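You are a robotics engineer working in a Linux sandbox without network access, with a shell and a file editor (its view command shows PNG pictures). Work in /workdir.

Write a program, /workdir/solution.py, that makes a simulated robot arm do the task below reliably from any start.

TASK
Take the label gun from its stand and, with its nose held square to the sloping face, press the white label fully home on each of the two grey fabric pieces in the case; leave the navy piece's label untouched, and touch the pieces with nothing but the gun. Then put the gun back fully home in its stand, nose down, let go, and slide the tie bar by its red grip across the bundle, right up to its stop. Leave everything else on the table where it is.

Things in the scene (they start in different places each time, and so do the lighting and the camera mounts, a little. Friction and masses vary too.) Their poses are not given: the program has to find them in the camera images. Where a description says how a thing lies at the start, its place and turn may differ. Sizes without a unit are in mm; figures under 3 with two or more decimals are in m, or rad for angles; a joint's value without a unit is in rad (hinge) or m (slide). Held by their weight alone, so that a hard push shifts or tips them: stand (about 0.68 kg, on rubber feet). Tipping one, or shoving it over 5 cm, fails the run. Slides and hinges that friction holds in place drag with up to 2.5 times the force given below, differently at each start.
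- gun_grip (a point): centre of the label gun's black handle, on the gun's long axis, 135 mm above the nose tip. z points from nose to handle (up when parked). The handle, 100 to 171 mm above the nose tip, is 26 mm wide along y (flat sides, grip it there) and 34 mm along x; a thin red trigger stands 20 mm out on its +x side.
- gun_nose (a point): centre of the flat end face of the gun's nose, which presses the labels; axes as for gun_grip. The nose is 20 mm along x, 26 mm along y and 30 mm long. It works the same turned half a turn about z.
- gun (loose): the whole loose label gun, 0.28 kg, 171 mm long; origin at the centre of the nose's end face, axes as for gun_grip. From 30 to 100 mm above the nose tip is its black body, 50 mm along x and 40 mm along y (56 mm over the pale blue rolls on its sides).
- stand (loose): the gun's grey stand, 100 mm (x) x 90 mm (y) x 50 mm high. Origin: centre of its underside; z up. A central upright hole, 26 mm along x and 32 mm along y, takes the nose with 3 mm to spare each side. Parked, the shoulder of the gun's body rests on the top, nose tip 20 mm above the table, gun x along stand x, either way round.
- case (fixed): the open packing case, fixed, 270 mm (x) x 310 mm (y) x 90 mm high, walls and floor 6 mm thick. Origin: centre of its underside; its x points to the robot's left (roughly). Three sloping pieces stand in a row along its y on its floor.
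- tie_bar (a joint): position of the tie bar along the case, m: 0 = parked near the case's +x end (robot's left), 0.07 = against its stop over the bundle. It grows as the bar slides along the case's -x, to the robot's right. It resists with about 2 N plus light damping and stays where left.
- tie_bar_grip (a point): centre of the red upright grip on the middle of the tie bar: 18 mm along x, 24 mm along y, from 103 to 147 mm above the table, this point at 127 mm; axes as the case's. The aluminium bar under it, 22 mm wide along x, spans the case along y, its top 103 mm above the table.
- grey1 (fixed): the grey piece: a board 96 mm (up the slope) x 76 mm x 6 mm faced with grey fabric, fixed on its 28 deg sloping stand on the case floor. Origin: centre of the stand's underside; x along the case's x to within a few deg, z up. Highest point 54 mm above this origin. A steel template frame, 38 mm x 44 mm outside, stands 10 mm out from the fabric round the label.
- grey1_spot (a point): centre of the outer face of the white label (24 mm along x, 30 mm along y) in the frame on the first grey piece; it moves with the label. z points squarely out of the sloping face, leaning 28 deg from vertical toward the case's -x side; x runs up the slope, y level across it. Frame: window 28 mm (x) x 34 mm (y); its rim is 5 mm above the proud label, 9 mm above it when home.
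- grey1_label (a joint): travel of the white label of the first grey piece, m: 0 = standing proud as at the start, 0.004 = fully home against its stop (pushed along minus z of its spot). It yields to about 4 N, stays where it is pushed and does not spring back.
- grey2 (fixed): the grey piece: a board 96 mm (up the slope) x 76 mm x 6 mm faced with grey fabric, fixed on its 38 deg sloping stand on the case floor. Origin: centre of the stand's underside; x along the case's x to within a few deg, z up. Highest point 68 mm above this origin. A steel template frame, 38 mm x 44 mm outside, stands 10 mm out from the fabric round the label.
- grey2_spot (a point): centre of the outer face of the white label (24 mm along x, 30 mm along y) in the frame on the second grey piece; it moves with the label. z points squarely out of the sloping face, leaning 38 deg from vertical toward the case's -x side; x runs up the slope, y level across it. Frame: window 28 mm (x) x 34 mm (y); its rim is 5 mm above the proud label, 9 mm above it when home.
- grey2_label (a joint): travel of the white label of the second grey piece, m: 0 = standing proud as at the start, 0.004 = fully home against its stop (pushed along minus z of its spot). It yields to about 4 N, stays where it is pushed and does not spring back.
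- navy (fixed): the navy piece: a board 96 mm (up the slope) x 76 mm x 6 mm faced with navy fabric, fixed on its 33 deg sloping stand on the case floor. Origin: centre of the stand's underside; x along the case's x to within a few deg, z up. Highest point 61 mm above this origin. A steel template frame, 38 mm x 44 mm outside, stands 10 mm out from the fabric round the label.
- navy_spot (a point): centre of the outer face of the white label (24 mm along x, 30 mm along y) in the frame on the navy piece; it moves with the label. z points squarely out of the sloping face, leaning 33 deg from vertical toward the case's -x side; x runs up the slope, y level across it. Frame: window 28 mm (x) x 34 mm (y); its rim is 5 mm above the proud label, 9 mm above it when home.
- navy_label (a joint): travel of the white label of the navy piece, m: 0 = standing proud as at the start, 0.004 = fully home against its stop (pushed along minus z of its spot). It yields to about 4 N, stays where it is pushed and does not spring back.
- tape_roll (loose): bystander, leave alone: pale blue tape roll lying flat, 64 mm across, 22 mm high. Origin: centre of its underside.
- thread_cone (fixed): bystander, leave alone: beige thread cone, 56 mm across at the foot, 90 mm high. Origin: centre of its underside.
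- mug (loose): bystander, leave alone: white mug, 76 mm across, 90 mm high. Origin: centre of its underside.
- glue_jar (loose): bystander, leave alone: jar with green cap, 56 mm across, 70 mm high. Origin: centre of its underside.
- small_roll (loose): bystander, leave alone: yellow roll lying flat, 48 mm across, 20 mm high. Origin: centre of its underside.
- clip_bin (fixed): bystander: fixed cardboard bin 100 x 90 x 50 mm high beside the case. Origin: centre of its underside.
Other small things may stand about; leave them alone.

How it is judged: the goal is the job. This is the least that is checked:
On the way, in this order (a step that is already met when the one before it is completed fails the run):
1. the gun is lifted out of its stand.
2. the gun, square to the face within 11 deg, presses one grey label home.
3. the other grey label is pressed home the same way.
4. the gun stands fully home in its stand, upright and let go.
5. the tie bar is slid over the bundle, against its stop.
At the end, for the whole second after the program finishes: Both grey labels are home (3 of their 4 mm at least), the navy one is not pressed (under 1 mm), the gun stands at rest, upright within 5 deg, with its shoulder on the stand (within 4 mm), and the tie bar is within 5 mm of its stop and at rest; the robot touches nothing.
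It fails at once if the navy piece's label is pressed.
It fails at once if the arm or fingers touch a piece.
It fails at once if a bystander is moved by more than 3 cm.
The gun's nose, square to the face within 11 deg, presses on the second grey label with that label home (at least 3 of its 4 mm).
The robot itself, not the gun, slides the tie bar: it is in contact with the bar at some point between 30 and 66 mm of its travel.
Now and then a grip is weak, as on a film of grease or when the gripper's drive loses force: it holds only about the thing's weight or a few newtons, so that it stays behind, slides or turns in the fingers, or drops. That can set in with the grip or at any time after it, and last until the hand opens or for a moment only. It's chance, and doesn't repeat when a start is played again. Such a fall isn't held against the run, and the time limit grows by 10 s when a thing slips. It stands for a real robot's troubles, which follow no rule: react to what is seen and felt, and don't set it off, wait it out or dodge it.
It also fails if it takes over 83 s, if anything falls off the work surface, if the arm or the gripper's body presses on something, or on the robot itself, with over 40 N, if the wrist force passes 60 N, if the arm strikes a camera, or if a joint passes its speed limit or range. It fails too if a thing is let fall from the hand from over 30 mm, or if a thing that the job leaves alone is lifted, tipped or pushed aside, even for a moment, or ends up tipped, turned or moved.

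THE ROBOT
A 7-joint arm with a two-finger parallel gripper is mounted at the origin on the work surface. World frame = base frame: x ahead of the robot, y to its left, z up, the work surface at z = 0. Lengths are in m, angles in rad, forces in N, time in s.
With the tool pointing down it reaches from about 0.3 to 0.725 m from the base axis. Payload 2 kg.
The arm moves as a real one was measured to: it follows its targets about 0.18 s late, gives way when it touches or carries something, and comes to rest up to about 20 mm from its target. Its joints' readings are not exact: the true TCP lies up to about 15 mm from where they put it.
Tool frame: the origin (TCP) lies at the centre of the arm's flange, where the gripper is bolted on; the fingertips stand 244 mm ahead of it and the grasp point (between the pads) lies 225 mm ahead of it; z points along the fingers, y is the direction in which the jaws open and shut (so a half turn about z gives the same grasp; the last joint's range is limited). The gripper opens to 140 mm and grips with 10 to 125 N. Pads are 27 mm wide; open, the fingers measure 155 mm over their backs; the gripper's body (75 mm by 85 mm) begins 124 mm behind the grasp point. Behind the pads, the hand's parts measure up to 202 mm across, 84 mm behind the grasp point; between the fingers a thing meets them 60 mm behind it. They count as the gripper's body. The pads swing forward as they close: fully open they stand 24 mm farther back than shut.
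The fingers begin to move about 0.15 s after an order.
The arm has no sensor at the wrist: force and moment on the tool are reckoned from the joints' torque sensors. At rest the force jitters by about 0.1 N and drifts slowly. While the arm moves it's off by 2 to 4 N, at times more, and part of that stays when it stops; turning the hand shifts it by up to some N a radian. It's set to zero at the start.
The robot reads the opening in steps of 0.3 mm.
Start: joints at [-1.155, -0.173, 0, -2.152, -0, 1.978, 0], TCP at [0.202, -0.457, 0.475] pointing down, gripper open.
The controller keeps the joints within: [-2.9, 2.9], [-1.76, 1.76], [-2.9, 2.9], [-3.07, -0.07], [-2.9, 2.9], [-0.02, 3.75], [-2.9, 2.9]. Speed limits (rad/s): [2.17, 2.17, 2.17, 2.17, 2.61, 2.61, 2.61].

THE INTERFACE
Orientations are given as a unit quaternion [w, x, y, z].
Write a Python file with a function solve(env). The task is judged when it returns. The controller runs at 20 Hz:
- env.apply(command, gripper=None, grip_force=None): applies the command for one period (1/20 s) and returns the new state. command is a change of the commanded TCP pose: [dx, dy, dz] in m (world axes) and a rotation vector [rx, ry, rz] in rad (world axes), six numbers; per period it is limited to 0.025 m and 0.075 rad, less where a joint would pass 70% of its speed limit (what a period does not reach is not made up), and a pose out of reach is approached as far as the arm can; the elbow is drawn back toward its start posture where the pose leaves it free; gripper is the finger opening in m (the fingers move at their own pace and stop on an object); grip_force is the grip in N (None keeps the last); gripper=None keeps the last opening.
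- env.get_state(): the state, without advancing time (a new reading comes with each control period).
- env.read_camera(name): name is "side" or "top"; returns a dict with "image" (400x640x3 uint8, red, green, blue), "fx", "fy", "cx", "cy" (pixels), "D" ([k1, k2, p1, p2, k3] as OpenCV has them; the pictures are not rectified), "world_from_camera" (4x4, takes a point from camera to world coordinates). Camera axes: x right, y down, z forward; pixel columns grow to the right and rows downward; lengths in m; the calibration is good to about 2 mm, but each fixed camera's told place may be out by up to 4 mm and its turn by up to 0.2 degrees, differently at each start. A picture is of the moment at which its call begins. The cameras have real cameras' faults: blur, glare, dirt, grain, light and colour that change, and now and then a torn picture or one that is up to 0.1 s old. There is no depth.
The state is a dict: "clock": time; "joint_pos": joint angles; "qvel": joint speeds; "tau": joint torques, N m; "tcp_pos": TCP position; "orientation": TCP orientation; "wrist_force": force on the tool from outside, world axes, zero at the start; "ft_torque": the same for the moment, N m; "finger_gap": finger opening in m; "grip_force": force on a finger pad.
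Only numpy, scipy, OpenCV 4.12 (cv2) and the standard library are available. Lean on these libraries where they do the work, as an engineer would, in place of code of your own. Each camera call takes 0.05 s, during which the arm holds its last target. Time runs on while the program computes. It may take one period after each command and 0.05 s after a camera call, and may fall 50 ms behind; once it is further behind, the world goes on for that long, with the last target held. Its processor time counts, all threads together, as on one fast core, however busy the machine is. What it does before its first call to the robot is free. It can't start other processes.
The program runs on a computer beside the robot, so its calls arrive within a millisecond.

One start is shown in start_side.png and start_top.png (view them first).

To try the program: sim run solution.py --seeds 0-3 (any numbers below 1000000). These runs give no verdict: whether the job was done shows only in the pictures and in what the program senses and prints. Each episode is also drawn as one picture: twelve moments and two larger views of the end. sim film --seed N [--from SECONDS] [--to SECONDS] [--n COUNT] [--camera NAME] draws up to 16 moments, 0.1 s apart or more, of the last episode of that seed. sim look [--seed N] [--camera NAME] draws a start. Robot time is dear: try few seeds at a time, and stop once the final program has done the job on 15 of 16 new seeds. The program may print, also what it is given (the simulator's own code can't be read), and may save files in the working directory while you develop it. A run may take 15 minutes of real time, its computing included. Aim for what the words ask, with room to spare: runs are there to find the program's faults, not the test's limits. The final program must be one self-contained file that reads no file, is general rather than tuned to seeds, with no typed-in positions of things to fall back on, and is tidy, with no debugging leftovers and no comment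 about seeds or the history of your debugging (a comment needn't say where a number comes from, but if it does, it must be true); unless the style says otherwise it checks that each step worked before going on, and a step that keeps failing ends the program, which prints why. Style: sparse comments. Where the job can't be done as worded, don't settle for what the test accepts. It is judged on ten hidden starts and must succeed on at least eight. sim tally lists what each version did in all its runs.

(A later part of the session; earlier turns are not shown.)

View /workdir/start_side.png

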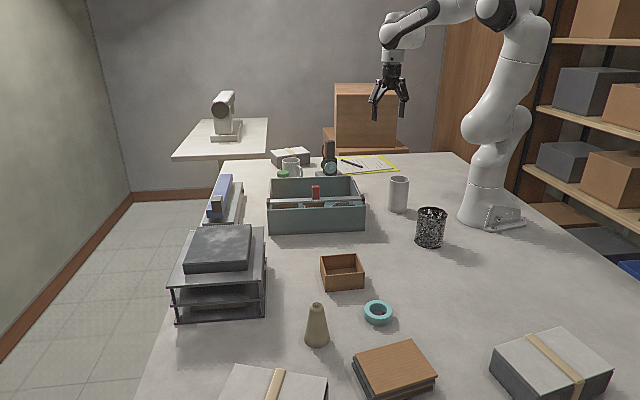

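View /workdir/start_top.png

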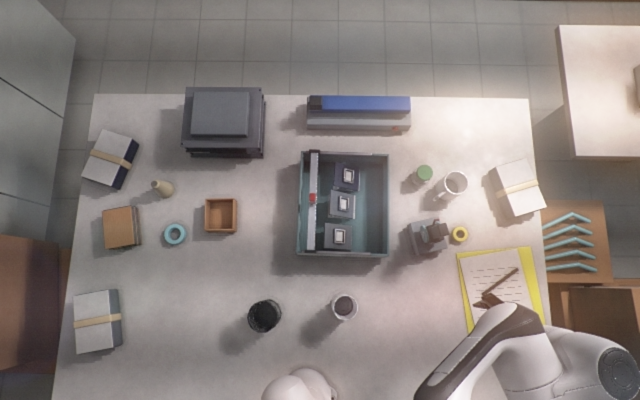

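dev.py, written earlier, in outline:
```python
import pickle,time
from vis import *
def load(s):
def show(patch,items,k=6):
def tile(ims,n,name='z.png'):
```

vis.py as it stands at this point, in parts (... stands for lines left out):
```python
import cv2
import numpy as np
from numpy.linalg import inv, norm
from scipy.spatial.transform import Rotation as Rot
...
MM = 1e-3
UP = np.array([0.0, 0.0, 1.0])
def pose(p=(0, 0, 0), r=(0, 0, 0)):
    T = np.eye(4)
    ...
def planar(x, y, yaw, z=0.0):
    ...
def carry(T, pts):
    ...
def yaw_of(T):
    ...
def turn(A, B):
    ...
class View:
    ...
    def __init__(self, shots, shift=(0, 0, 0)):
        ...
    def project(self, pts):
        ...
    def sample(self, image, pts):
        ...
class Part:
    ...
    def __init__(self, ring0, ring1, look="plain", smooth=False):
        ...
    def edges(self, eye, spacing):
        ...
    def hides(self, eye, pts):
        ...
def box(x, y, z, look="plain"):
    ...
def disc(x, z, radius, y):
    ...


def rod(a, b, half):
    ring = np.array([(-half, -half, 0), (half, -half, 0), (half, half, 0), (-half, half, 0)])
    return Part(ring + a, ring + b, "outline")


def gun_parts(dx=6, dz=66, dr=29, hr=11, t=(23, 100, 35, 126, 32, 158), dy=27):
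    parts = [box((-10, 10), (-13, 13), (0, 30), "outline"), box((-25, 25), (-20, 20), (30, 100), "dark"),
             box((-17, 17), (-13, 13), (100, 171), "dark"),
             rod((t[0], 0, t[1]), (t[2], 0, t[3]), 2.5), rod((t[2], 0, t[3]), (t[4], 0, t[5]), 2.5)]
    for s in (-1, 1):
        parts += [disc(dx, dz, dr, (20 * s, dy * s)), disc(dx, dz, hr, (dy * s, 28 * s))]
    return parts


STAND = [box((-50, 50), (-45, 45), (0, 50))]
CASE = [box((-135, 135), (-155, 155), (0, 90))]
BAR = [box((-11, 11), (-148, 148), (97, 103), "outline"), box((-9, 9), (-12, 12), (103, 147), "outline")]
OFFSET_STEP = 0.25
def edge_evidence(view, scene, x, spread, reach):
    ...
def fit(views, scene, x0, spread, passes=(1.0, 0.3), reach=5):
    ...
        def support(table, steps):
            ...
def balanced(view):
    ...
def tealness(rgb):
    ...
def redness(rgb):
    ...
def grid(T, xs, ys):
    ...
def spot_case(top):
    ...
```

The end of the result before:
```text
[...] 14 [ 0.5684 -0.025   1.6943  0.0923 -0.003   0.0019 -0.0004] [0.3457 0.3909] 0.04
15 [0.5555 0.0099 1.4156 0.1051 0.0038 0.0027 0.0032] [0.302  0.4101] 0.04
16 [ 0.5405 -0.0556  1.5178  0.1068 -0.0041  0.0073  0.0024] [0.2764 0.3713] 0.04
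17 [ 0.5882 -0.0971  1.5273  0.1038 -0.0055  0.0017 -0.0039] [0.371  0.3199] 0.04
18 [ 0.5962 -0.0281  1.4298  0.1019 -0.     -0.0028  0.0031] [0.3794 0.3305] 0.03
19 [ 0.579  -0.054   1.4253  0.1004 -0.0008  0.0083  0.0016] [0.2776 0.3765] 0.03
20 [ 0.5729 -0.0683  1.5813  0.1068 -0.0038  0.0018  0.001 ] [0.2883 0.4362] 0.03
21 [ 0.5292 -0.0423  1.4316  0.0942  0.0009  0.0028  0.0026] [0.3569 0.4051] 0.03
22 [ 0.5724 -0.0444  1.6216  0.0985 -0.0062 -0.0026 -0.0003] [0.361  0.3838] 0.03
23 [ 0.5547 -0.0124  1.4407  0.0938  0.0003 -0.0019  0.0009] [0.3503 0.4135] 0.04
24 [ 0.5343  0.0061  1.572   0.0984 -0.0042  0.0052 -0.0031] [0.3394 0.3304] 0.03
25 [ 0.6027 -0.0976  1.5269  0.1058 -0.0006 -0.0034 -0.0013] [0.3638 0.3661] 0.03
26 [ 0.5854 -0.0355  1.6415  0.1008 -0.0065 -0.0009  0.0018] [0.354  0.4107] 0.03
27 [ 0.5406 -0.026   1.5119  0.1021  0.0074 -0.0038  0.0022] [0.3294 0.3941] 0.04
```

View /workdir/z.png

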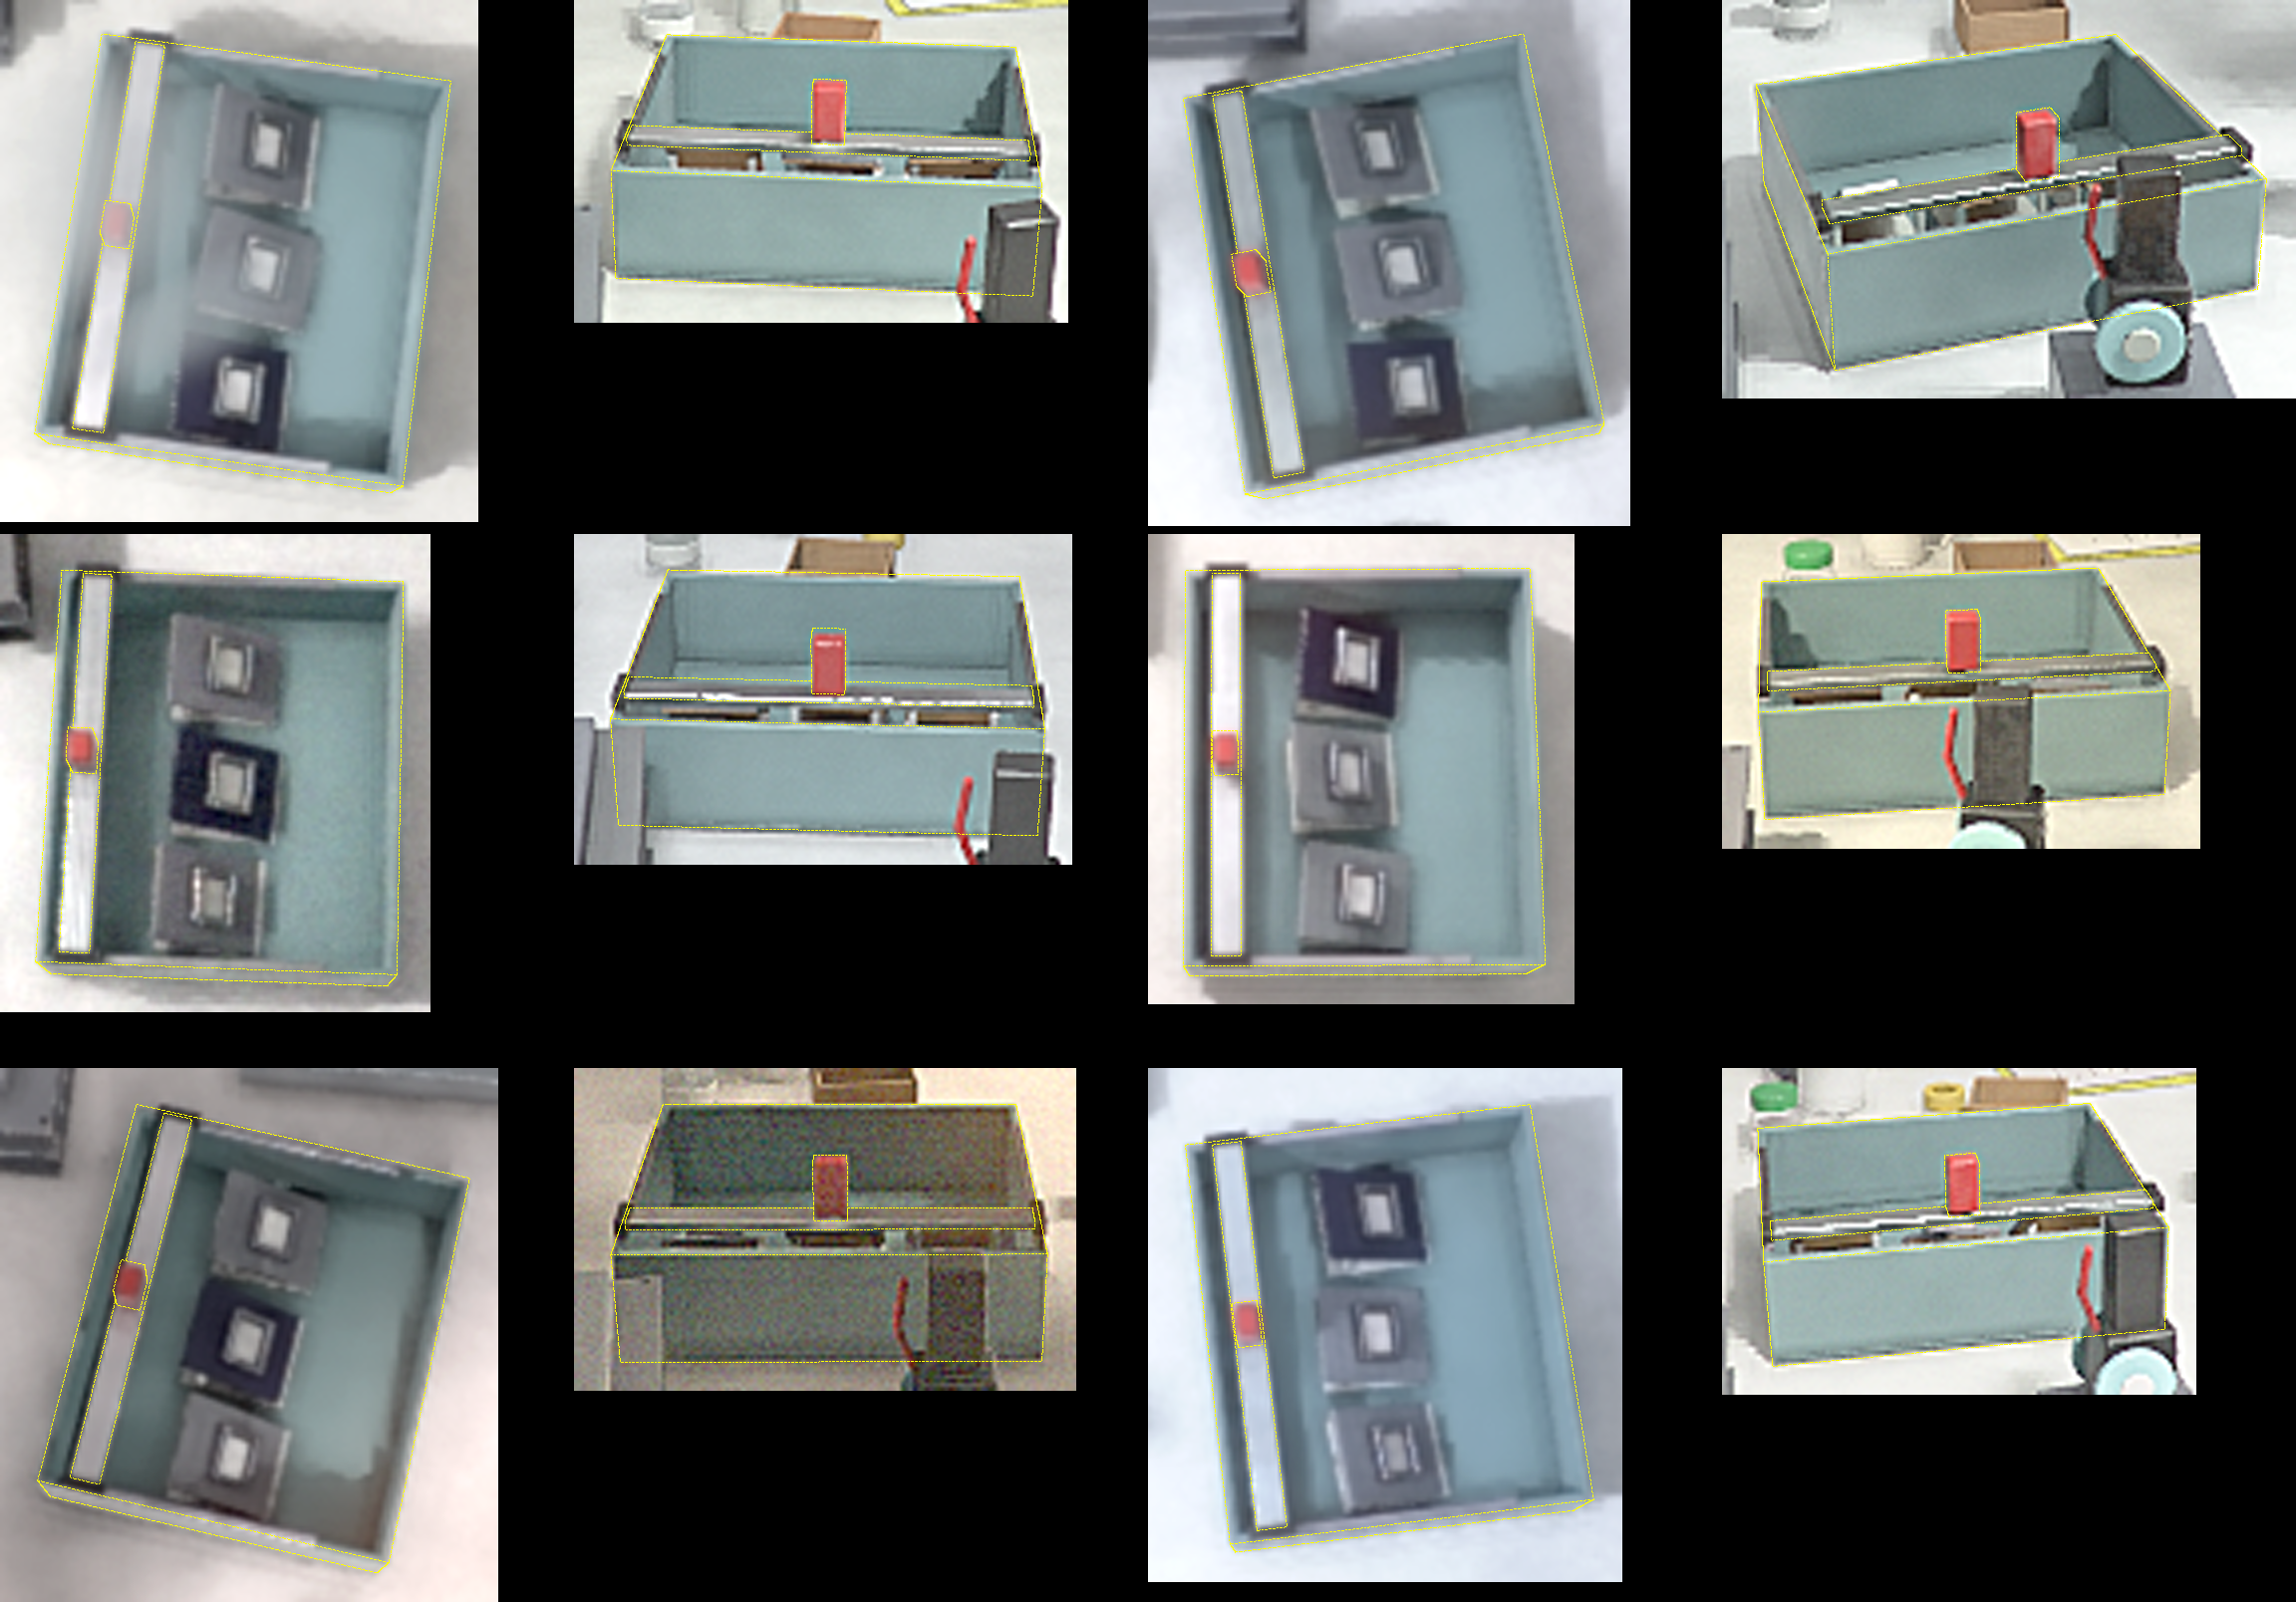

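```bash
cd /workdir; cat >> vis.py <<'E'


def parked(x, y, yaw):
    return [(STAND, planar(x, y, yaw)), (GUN, planar(x, y, yaw, 0.02))]


GUN = gun_parts()


def gun_marks(view, poses, maps):
    """How well each pose puts black, pale blue and red where the gun has them."""
    dark, blue, red = maps
    R, p = poses[:, :3, :3], poses[:, :3, 3]
    near = np.sign(np.einsum("ni,ni->n", R[:, :, 1], view.eye - p))

    def mean(image, pts, flip=1):
        pts = np.array(pts) * MM * np.stack(np.broadcast_arrays(1, flip + 0 * near, 1), -1)[:, None]
        return view.sample(image, pts @ R.transpose(0, 2, 1) + p[:, None]).mean(1)

    ring = [(6 + 20 * np.cos(t), 27, 66 + 20 * np.sin(t)) for t in np.arange(6) * np.pi / 3]
    black = mean(dark, [(0, 0, 105), (-9, 0, 125), (9, 0, 125), (0, 0, 145), (-9, 0, 162), (9, 0, 162)])
    return black + mean(blue, ring, near) + 0.7 * mean(red, [(33, 0, 122), (34, 0, 137), (33, 0, 152)])


def colour_maps(view):
    rgb = balanced(view)
    grey = rgb.mean(2)
    return (np.clip(1.6 - 2.2 * grey, 0, 1) * np.clip(1.5 - 8 * np.abs(tealness(rgb)), 0, 1),
            np.clip(tealness(rgb) * 7, 0, 1) * np.clip(grey * 2, 0, 1),
            cv2.dilate(np.clip(redness(rgb) * 4, 0, 1), np.ones((3, 3), np.uint8)))


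def spot_gun(views, case):
    maps = [colour_maps(v) for v in views]
    xy = grid(np.eye(4), np.arange(0.25, 0.76, 0.006), np.arange(-0.6, 0.6, 0.006)).reshape(-1, 3)
    xy = xy[np.any(np.abs(carry(inv(case), xy)[:, :2]) > (0.17, 0.19), 1)]
    axis = xy[:, None] + np.outer((0.125, 0.15, 0.175), UP)
    black = np.minimum(*[v.sample(m[0], axis).mean(1) for v, m in zip(views, maps)])
    xy = xy[np.argsort(-black)[:300]]
    yaws = np.radians(np.arange(0, 360, 10))
    poses = np.tile([planar(0, 0, a, 0.02) for a in yaws], (len(xy), 1, 1))
    poses[:, :2, 3] = np.repeat(xy[:, :2], len(yaws), 0)
    score = sum(gun_marks(v, poses, m) for v, m in zip(views, maps))
    best = poses[score.argmax()]
    return np.array([best[0, 3], best[1, 3], yaw_of(best)]), score.max()
E
cat > t2.py <<'E'
from dev import *
ims=[];R={};C=pickle.load(open('case.pkl','rb'))
for s in range(28):
    top,side=load(s);c=C[s];side.eye+=c[4:7];t=time.process_time()
    g,sc=spot_gun([top,side],planar(*c[:3]));t1=time.process_time()
    def scene(x,v):
        S=pose(-x[3:6]) if v is side else np.eye(4)
        return [(p,S@T) for p,T in parked(*x[:3])]+[([box((-135,135),(-155,155),(0,90),'mask')],planar(*c[:3]))]
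    x,q=fit([top,side],scene,np.r_[g,0,0,0],[.005,.005,.2,.002,.001,.002],passes=(1,.5,.2))
    print(s,g,round(sc,2),x,np.array(q),round(t1-t,2),round(time.process_time()-t1,2));R[s]=x
    if s<16: ims+=[over(v,scene(x,v),5) for v in (top,side)]
tile(ims,8);pickle.dump(R,open('gun.pkl','wb'))
E
export OMP_NUM_THREADS=1 OPENBLAS_NUM_THREADS=1; python3 t2.py
```

View /workdir/z.png

```text
0 [0.484  0.342  0.1745] 3.91 [0.4877 0.3405 0.1641 0.0015 0.0025 0.0011] [0.1501 0.2187] 0.09 0.07
1 [ 0.472   0.348  -0.1745] 3.92 [ 0.4728  0.3398 -0.0623 -0.0006  0.0017  0.0018] [0.1643 0.3722] 0.08 0.07
2 [ 0.508   0.36   -0.1745] 4.42 [ 0.5088  0.3625 -0.2695 -0.0002  0.0005  0.0045] [0.2896 0.4   ] 0.08 0.07
3 [ 0.568   0.27   -0.3491] 2.86 [ 0.5631  0.2581 -0.2027 -0.0011  0.0005 -0.    ] [0.2363 0.3647] 0.09 0.07
4 [ 0.544   0.306  -0.1745] 4.44 [ 0.5479  0.3016 -0.1962  0.0005  0.0003 -0.0018] [0.1408 0.2464] 0.09 0.07
5 [0.46   0.246  0.1745] 3.79 [ 0.4625  0.2437  0.1223  0.0013  0.0014 -0.0006] [0.2457 0.3085] 0.09 0.07
6 [ 0.55  -0.324  0.   ] 4.86 [ 0.5517 -0.3189 -0.1049 -0.0002  0.0007 -0.0005] [0.1645 0.3844] 0.08 0.06
7 [0.55   0.318  0.1745] 4.85 [ 0.5531  0.3161  0.201  -0.0015  0.001   0.0004] [0.21   0.2873] 0.08 0.07
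8 [ 0.562  -0.33   -0.1745] 4.71 [ 0.5642 -0.3279 -0.0879 -0.0004  0.0004 -0.0025] [0.1547 0.4006] 0.07 0.05
9 [ 0.496  -0.336   0.3491] 4.61 [ 0.4915 -0.332   0.2547 -0.0016  0.0005 -0.001 ] [0.2393 0.2347] 0.07 0.05
10 [0.508  0.378  0.1745] 4.7 [0.5065 0.3741 0.2191 0.0024 0.0026 0.0011] [0.1603 0.2921] 0.07 0.06
11 [ 0.454  -0.348  -0.1745] 4.03 [ 0.4525 -0.3442 -0.2173 -0.0064  0.0008 -0.0015] [0.1091 0.4138] 0.07 0.05
12 [ 0.568   0.348  -0.3491] 4.94 [ 0.5692  0.3418 -0.2261  0.0025  0.0011  0.0032] [0.1448 0.2767] 0.07 0.06
13 [ 0.574   0.354  -0.3491] 3.94 [ 0.571   0.3504 -0.301  -0.0007  0.001   0.0001] [0.2193 0.3417] 0.08 0.06
14 [ 0.514  -0.324   0.1745] 4.54 [ 0.5141 -0.3174  0.1344 -0.0004  0.0002  0.0024] [0.2281 0.2892] 0.08 0.06
15 [ 0.496  -0.354  -0.1745] 3.88 [ 0.4995 -0.3526 -0.1103  0.0007  0.0003  0.0001] [0.2594 0.3602] 0.09 0.06
16 [0.424  0.3    0.1745] 5.07 [0.4275 0.2979 0.2084 0.0028 0.0005 0.0022] [0.1623 0.3655] 0.09 0.07
17 [ 0.478 -0.378  0.   ] 4.81 [ 0.4814 -0.3783  0.0653  0.0002  0.0001  0.0004] [0.1899 0.257 ] 0.09 0.06
18 [ 0.598 -0.354  0.   ] 4.94 [ 0.6012 -0.3543  0.0389 -0.0003  0.0005  0.    ] [0.1966 0.3642] 0.09 0.06
19 [ 0.538  -0.39   -0.3491] 4.14 [ 0.541  -0.388  -0.2894 -0.0001  0.0007 -0.0025] [0.2247 0.3773] 0.08 0.05
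20 [ 0.52   -0.408   0.3491] 4.63 [ 0.518  -0.4001  0.2946  0.0003  0.0007 -0.0025] [0.2214 0.3203] 0.09 0.06
21 [ 0.478  -0.33   -0.3491] 4.3 [ 0.4798 -0.3353 -0.2376  0.0039  0.0001  0.0009] [0.192  0.2616] 0.08 0.06
22 [ 0.52   -0.294   0.1745] 4.94 [ 0.5239 -0.295   0.199   0.0048 -0.0001  0.0011] [0.1492 0.3062] 0.08 0.06
23 [ 0.514   0.306  -0.1745] 4.92 [ 0.5168  0.3019 -0.1667  0.0018  0.0005 -0.0019] [0.2107 0.4157] 0.09 0.06
24 [ 0.514   0.366  -0.3491] 4.46 [ 0.5149  0.3631 -0.2535 -0.0018  0.0012  0.0006] [0.2416 0.3793] 0.08 0.06
25 [0.514  0.264  0.1745] 4.78 [ 0.5184  0.2637  0.1688 -0.0015  0.001   0.0007] [0.1549 0.3367] 0.08 0.06
26 [ 0.568  -0.318  -0.1745] 4.67 [ 0.5665 -0.3152 -0.2123 -0.0018  0.0007 -0.0006] [0.1427 0.3581] 0.09 0.06
27 [ 0.448   0.348  -0.1745] 4.66 [ 0.45    0.3485 -0.1771 -0.001   0.0016  0.0008] [0.243  0.3318] 0.08 0.07
```

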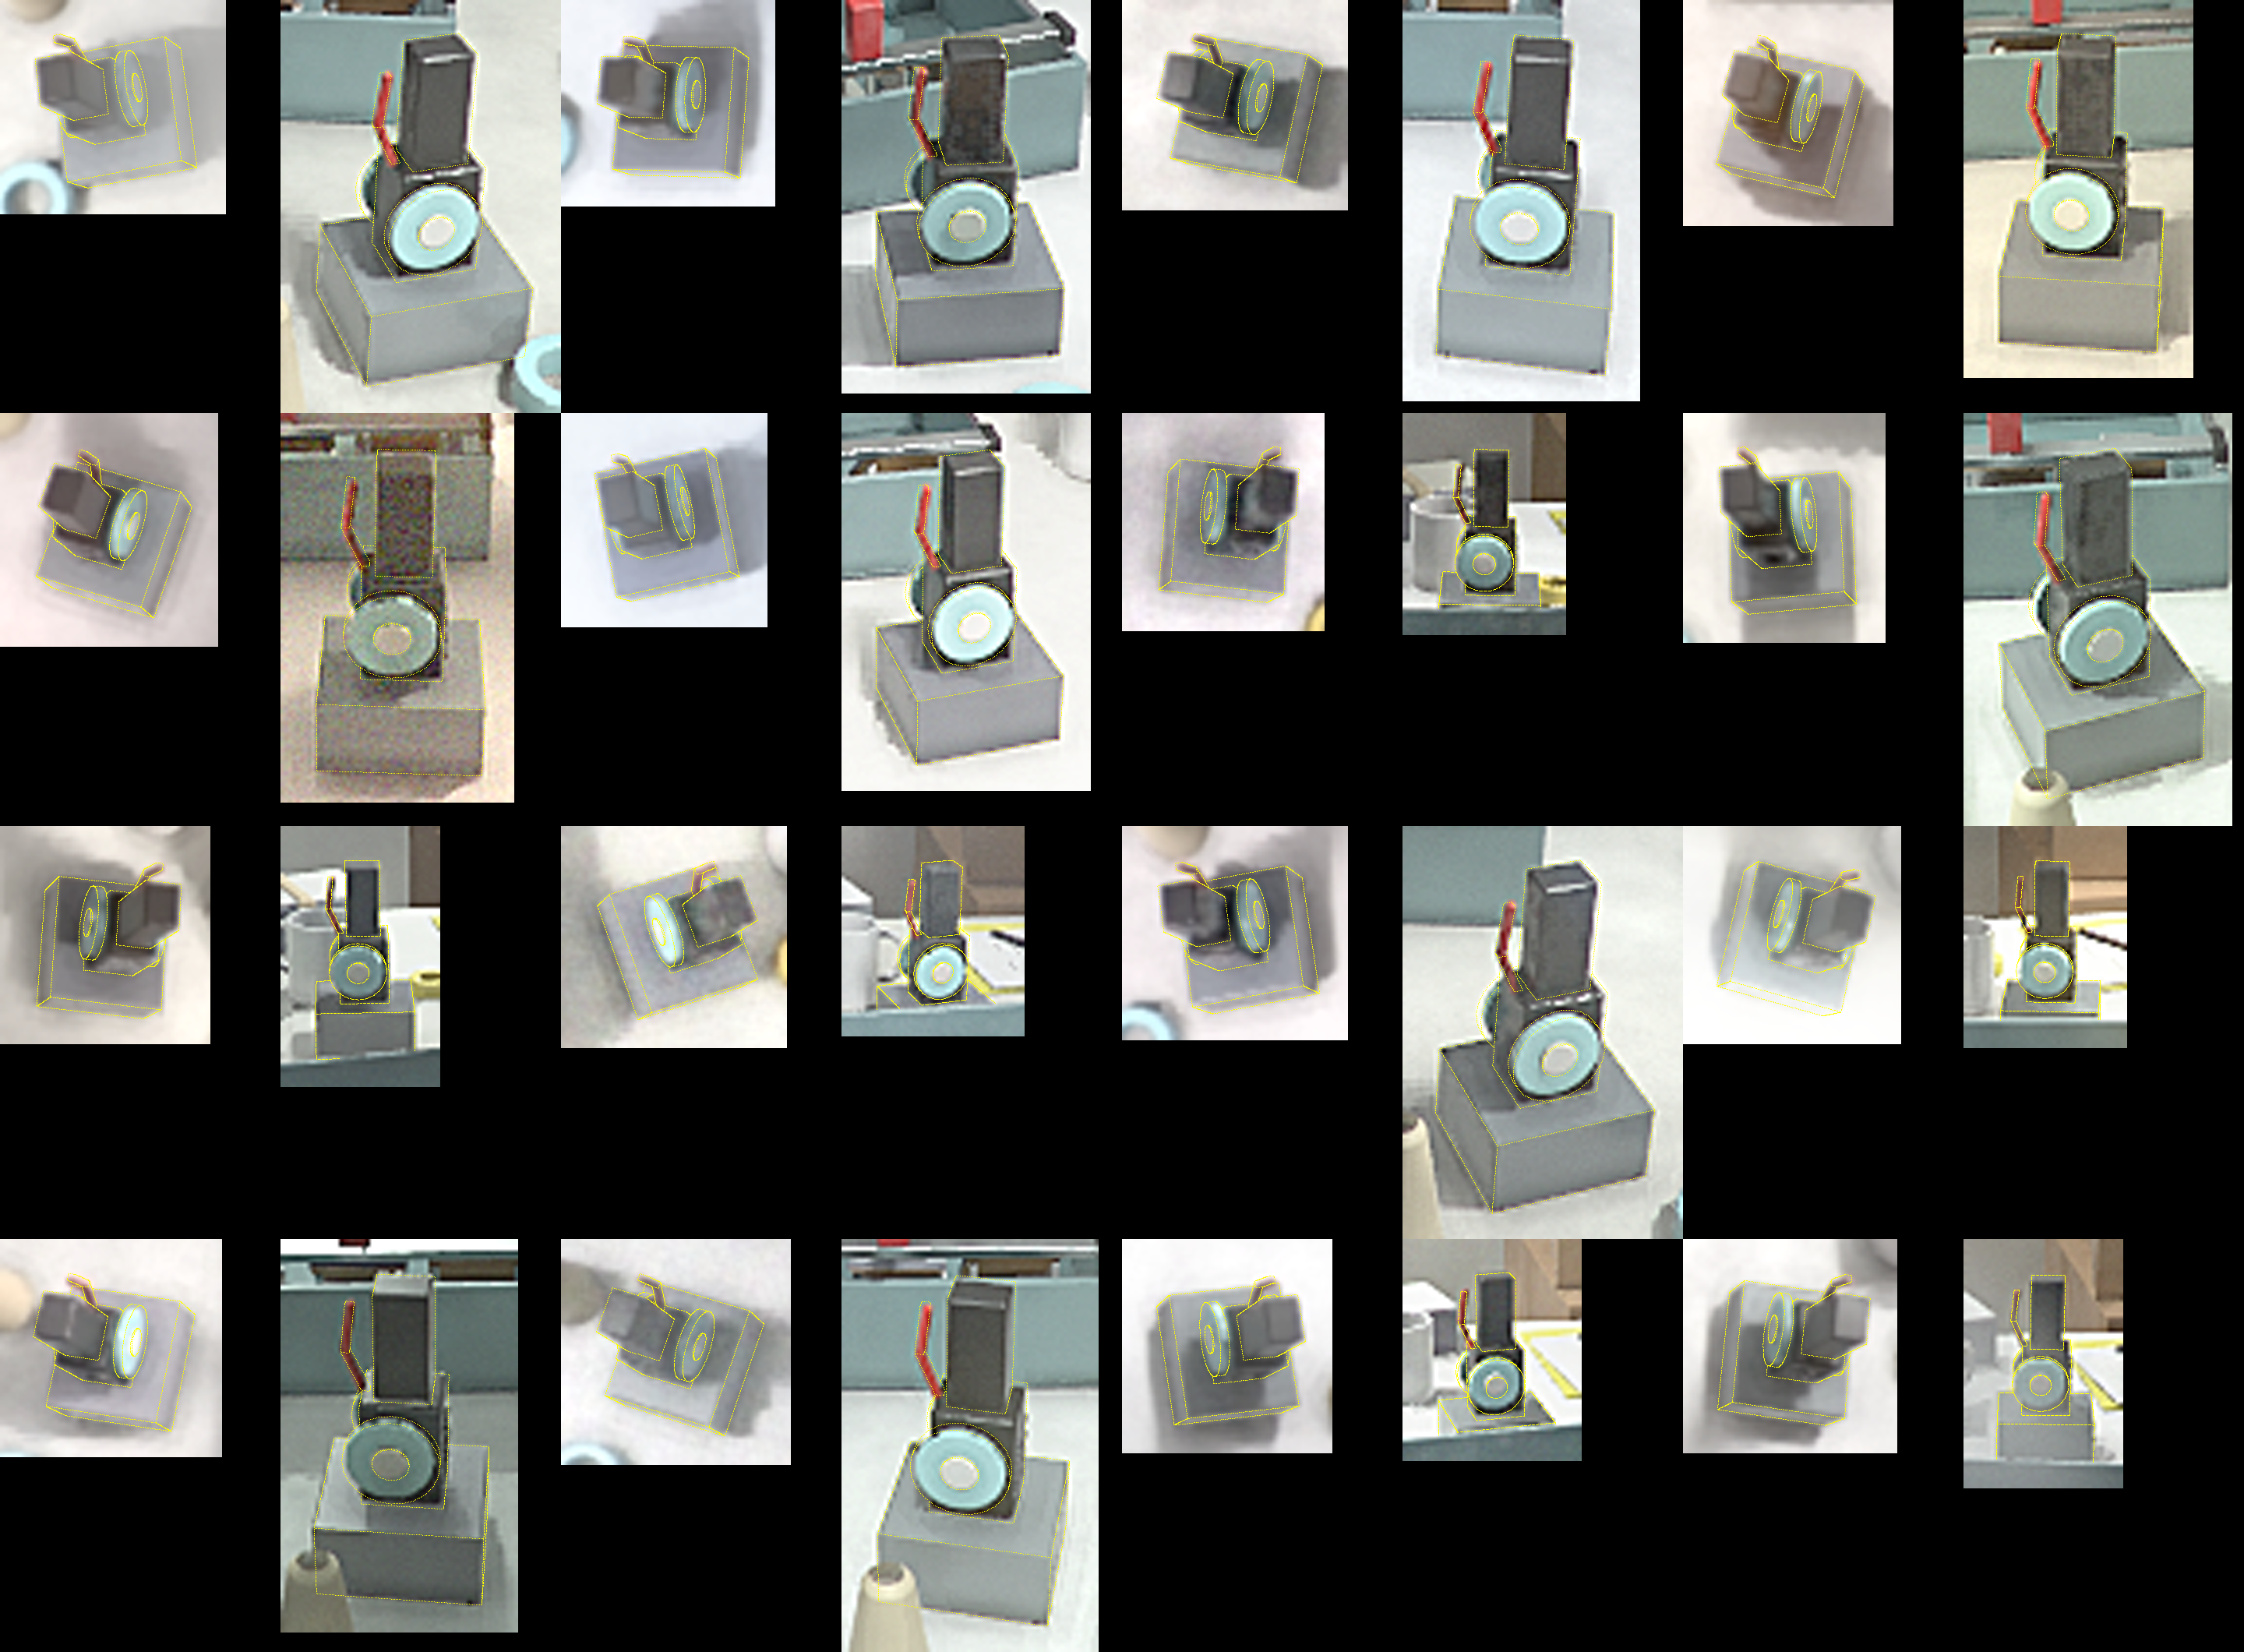

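```bash
cd /workdir; cat > t3.py <<'E'
from dev import *
C=pickle.load(open('case.pkl','rb'));G=pickle.load(open('gun.pkl','rb'))
A=[];B=[];D=[];E=[];F=[]
for s in range(28):
    top,side=load(s);c=C[s];g=G[s];side.eye+=c[4:7]
    T=planar(*c[:3],0.09)
    A.append(top.sample(balanced(top),grid(T,np.arange(-160,160,.4)*MM,np.arange(-180,180,.4)*MM)))
    Tz=planar(*c[:3])@pose((c[3],0,0))
    y,z=np.meshgrid(np.arange(-180,180,.4)*MM,np.arange(160,60,-.4)*MM)
    F.append(side.sample(balanced(side),carry(Tz,np.dstack([0*y+.011,y,z]))))
    side.eye+=g[3:6]
    if g[1]>0:
        T=planar(*g[:3],0.02)
        x,z=np.meshgrid(np.arange(-50,50,.2)*MM,np.arange(190,10,-.2)*MM)
        B.append(side.sample(balanced(side),carry(T,np.dstack([x,0*x+.028,z]))))
        D.append(side.sample(balanced(side),carry(T,np.dstack([x,0*x,z]))))
f=lambda L:np.clip(np.mean(L,0)[:,:,::-1]**.8*255,0,255).astype(np.uint8)
a,b,d,e=f(A),f(B),f(D),f(F)
for im in (b,d):
    im[::50,::3]=(0,255,255);im[::3,::50]=(0,255,255)
a[::50,::5]=(0,255,255);a[::5,::50]=(0,255,255);e[::25,::5]=(0,255,255)
tile([np.vstack([a,e]),np.hstack([b,d])],2)
E
python3 t3.py
```

View /workdir/z.png

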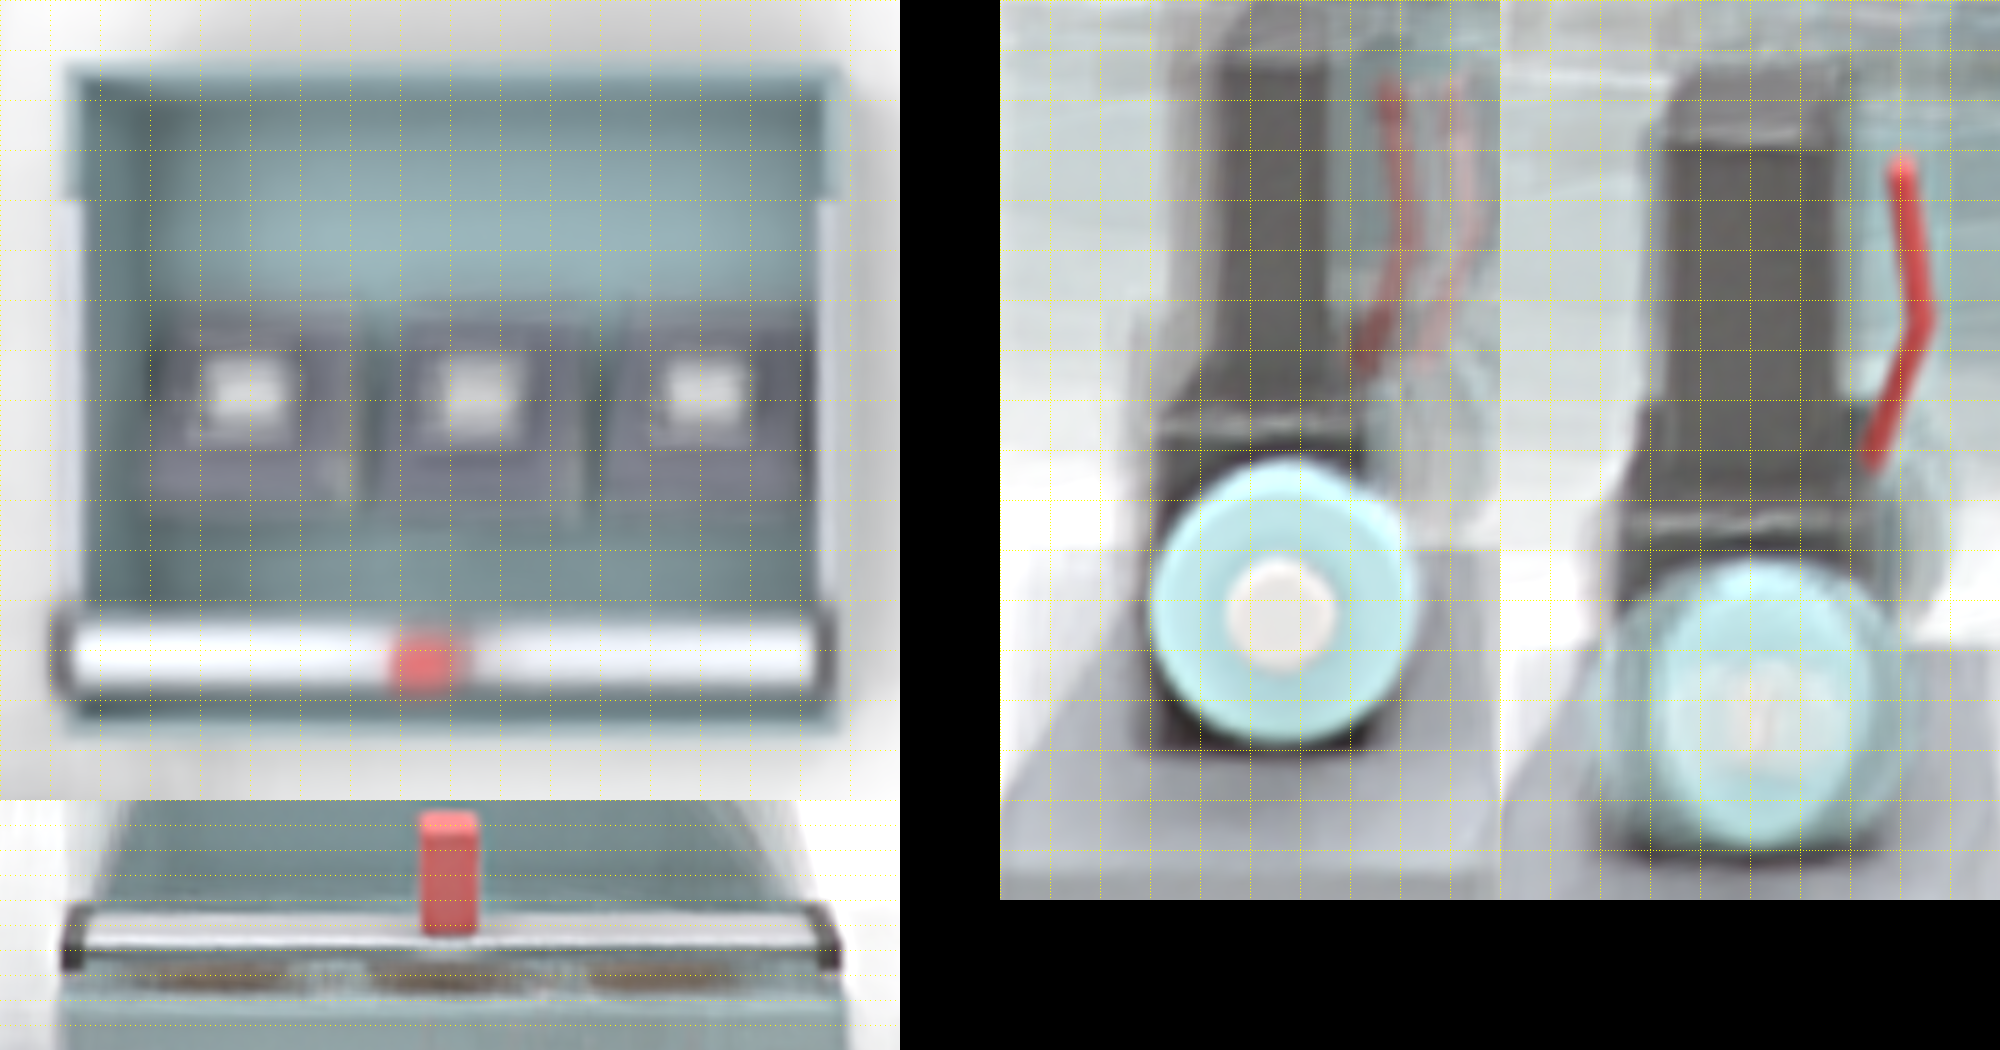

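```bash
cd /workdir; python3 - <<'E'
s=open('vis.py').read()
s=s.replace("dx=6, dz=66, dr=29, hr=11, t=(23, 100, 35, 126, 32, 158), dy=27","dx=6, dz=68, dr=26.5, hr=11, t=(24, 98, 34, 126, 30, 157), dy=27")
open('vis.py','w').write(s)
E
cat > t4.py <<'E'
from dev import *
import vis
C=pickle.load(open('case.pkl','rb'));G=pickle.load(open('gun.pkl','rb'))
V={s:load(s) for s in range(28)}
def case_model(r0=148,r1=156,rz=95,b0=147,b1=157,bw=15,bz=105,bl=92,bt=97):
    c=[box((-135,135),(-155,155),(0,90))]+[box((-80,120),(s*r0,s*r1),(90,rz),'outline') for s in (-1,1)]
    b=[box((-11,11),(-b0,b0),(bt,103),'outline'),box((-9,9),(-12,12),(103,147),'outline')]+[box((-bw,bw),(s*b0,s*b1),(bl,bz),'dark') for s in(-1,1)]
    return c,b
def evc(p):
    c,b=case_model(**p);Q=[];X={}
    for s in range(28):
        top,side=V[s]
        def scene(x,v):
            T=planar(*x[:3])
            if v is side: T=pose(-x[4:7])@T
            return [(c,T),(b,T@pose((x[3],0,0)))]
        x,q=fit([top,side],scene,C[s],[.004,.004,.02,.004,.004,.003,.004],passes=(.5,.2));Q.append(sum(q));X[s]=x
    return np.mean(Q),X
def evg(p):
    g=gun_parts(**p);Q=[]
    for s in range(28):
        top,side=V[s]
        def scene(x,v):
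            S=pose(-x[3:6]-C[s][4:7]) if v is side else np.eye(4)
            return [(STAND,S@planar(*x[:3])),(g,S@planar(*x[:3],.02))]
        x,q=fit([top,side],scene,G[s],[.005,.005,.2,.002,.001,.002],passes=(.3,.2));Q.append(sum(q))
    return np.mean(Q),None
import sys
ev,p=(evc,dict(r0=148,r1=156,rz=95,b0=147,b1=157,bw=15,bz=105,bl=92,bt=97)) if sys.argv[1]=='c' else (evg,dict(dx=6,dz=68,dr=26.5,hr=11,dy=26.5))
for k in p:
    ds=np.array([-2,-1,0,1,2] if ev is evc else [-1,-.5,0,.5,1]);r=[ev({**p,k:p[k]+d})[0] for d in ds];print(k,p[k],np.array(r),flush=True);p[k]+=ds[np.argmax(r)]
print(p)
if ev is evc:
    X=ev(p)[1]
    for s in X: print(s,(X[s]-C[s])*1000,(X[s][4:7]-C[s][4:7]-G[s][3:6])*1000)
E
export OMP_NUM_THREADS=1 OPENBLAS_NUM_THREADS=1; python3 t2.py >/dev/null; python3 t4.py c > c.log & python3 t4.py g; wait; cat c.log
```

```text
dx 6 [0.6417 0.6523 0.6561 0.65   0.6375]
dz 68 [0.6629 0.6608 0.6561 0.647  0.6356]
dr 26.5 [0.6597 0.6668 0.6629 0.6485 0.6265]
hr 11 [0.666  0.6698 0.6668 0.6576 0.6449]
dy 26.5 [0.6713 0.6719 0.6698 0.6666 0.6614]
{'dx': np.float64(6.0), 'dz': np.float64(67.0), 'dr': np.float64(26.0), 'hr': np.float64(10.5), 'dy': np.float64(26.0)}
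r0 148 [0.7153 0.7437 0.7486 0.731  0.7015]
r1 156 [0.7325 0.7395 0.7486 0.7163 0.6819]
rz 95 [0.7565 0.7555 0.7486 0.7407 0.7305]
b0 147 [0.7414 0.7551 0.7565 0.7478 0.7323]
b1 157 [0.7558 0.7647 0.7565 0.7382 0.7179]
bw 15 [0.7499 0.7572 0.7647 0.7677 0.7684]
bz 105 [0.7606 0.7659 0.7684 0.7694 0.7665]
bl 92 [0.7681 0.7695 0.7694 0.7699 0.7728]
bt 97 [0.7697 0.7751 0.7728 0.7647 0.7772]
{'r0': np.int64(148), 'r1': np.int64(156), 'rz': np.int64(93), 'b0': np.int64(147), 'b1': np.int64(156), 'bw': np.int64(17), 'bz': np.int64(106), 'bl': np.int64(94), 'bt': np.int64(99)}
0 [ 0.7365  0.2337 -0.9875 -0.8284  1.5834  4.5508  2.0005] [0.0667 2.0202 0.8774]
1 [ 0.0734  0.5653  0.9605 -1.0295  0.1467  4.9512  2.4758] [0.5972 2.7959 0.0347]
2 [-0.6469  0.534   0.594  -0.6061 -0.6146  1.2333  3.3737] [-0.3939  1.14   -1.1002]
3 [-0.1382  0.0867  1.5799 -0.3221 -0.003   4.7547  0.8035] [ 1.0546  3.8181 -0.321 ]
4 [-1.7378  0.3596 -1.0302 -0.7526 -0.8725  4.9899  1.855 ] [-0.9751  4.3832  1.7368]
5 [ 0.065  -0.0813  0.0748  0.013   0.1732  4.703   0.3401] [-1.3971  3.2018  0.3288]
6 [-1.9497  0.191   1.0458 -0.3609 -1.4433  2.6539  1.3122] [-0.883   2.0013  1.2632]
7 [ 0.0419  0.1106  0.2006 -0.7297  0.1046  3.5761  1.687 ] [1.1719 1.8043 0.2555]
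8 [ 0.2282  0.4027 -5.0495 -0.5579  1.3973 -1.6169 -2.0677] [ 1.3518 -1.7838 -0.0042]
9 [-0.1006  0.4156 -0.3605 -0.9805  0.1328  1.5851  0.4365] [ 2.7274  1.3422 -0.4851]
10 [ 0.8002  0.1385 -0.5508 -0.923   1.4016  3.2723  1.3248] [-1.0646  1.1008  0.4104]
11 [ 1.1968 -0.2267 -2.3665 -0.2623  2.1236  1.0288  0.703 ] [7.8339 0.6457 1.5122]
12 [-0.6072  0.4941 -2.3275 -0.7923 -0.6724 -1.9521 -1.6389] [-1.9034 -2.3117 -3.8583]
13 [-0.0331  0.149   1.0705 -0.6121  0.4335  4.2571  2.066 ] [0.694  2.9006 0.2952]
14 [ 0.4127  0.4003  2.3856 -0.7198  0.3854  3.8929  2.0427] [1.8031 3.2987 2.1146]
15 [ 0.1223  0.1175  1.5718 -0.3442 -1.2568 -1.4789 -1.1743] [-1.042  -1.7937 -0.3132]
16 [ 0.8161  2.2706 -0.9715 -2.38    0.7775 -0.2058 -1.6432] [-2.2657 -1.0951 -4.3915]
17 [ 0.7359  0.1816  0.0185 -0.3107  1.0194  3.8523  0.3605] [1.6608 3.7202 0.6636]
18 [-0.1738  0.1176 -0.2375 -0.3347  0.5016  4.151   1.9511] [1.1414 3.7715 1.2205]
19 [-0.8856  0.834   0.1472 -0.7149 -1.364  -1.9785 -1.8366] [-0.8069 -2.4101 -0.0875]
20 [ 0.3883  0.361  -2.6199 -0.6214  1.4159  0.4622 -0.1688] [ 1.0576 -0.0268  1.0525]
21 [ 5.8905 -0.225  -0.0404 -0.601   6.1539  2.4238  1.0486] [1.5223 2.3216 0.0411]
22 [-0.7355  0.0568  0.1132 -0.2358 -0.2884  3.9425  2.2833] [-4.6962  3.6592  1.7686]
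23 [ 0.1188  0.1051 -0.1046 -0.1886  0.6165  3.3706  1.8079] [-0.6661  2.6882  3.3304]
24 [-0.5836  0.7887  0.2431 -1.5154 -0.2731  4.6719  1.7847] [ 0.7798  2.914  -0.2597]
25 [-0.0025  0.4211  1.2335 -0.6899 -0.228   3.442   1.1502] [ 0.8976  1.6143 -0.7862]
26 [-0.0545  0.2232  0.003  -0.643   0.5845  3.82    1.91  ] [3.185  3.4962 1.507 ]
27 [ 0.3358  0.0135 -0.0319 -0.0528  0.305   2.8208  1.6156] [1.1311 0.992  0.2536]
```

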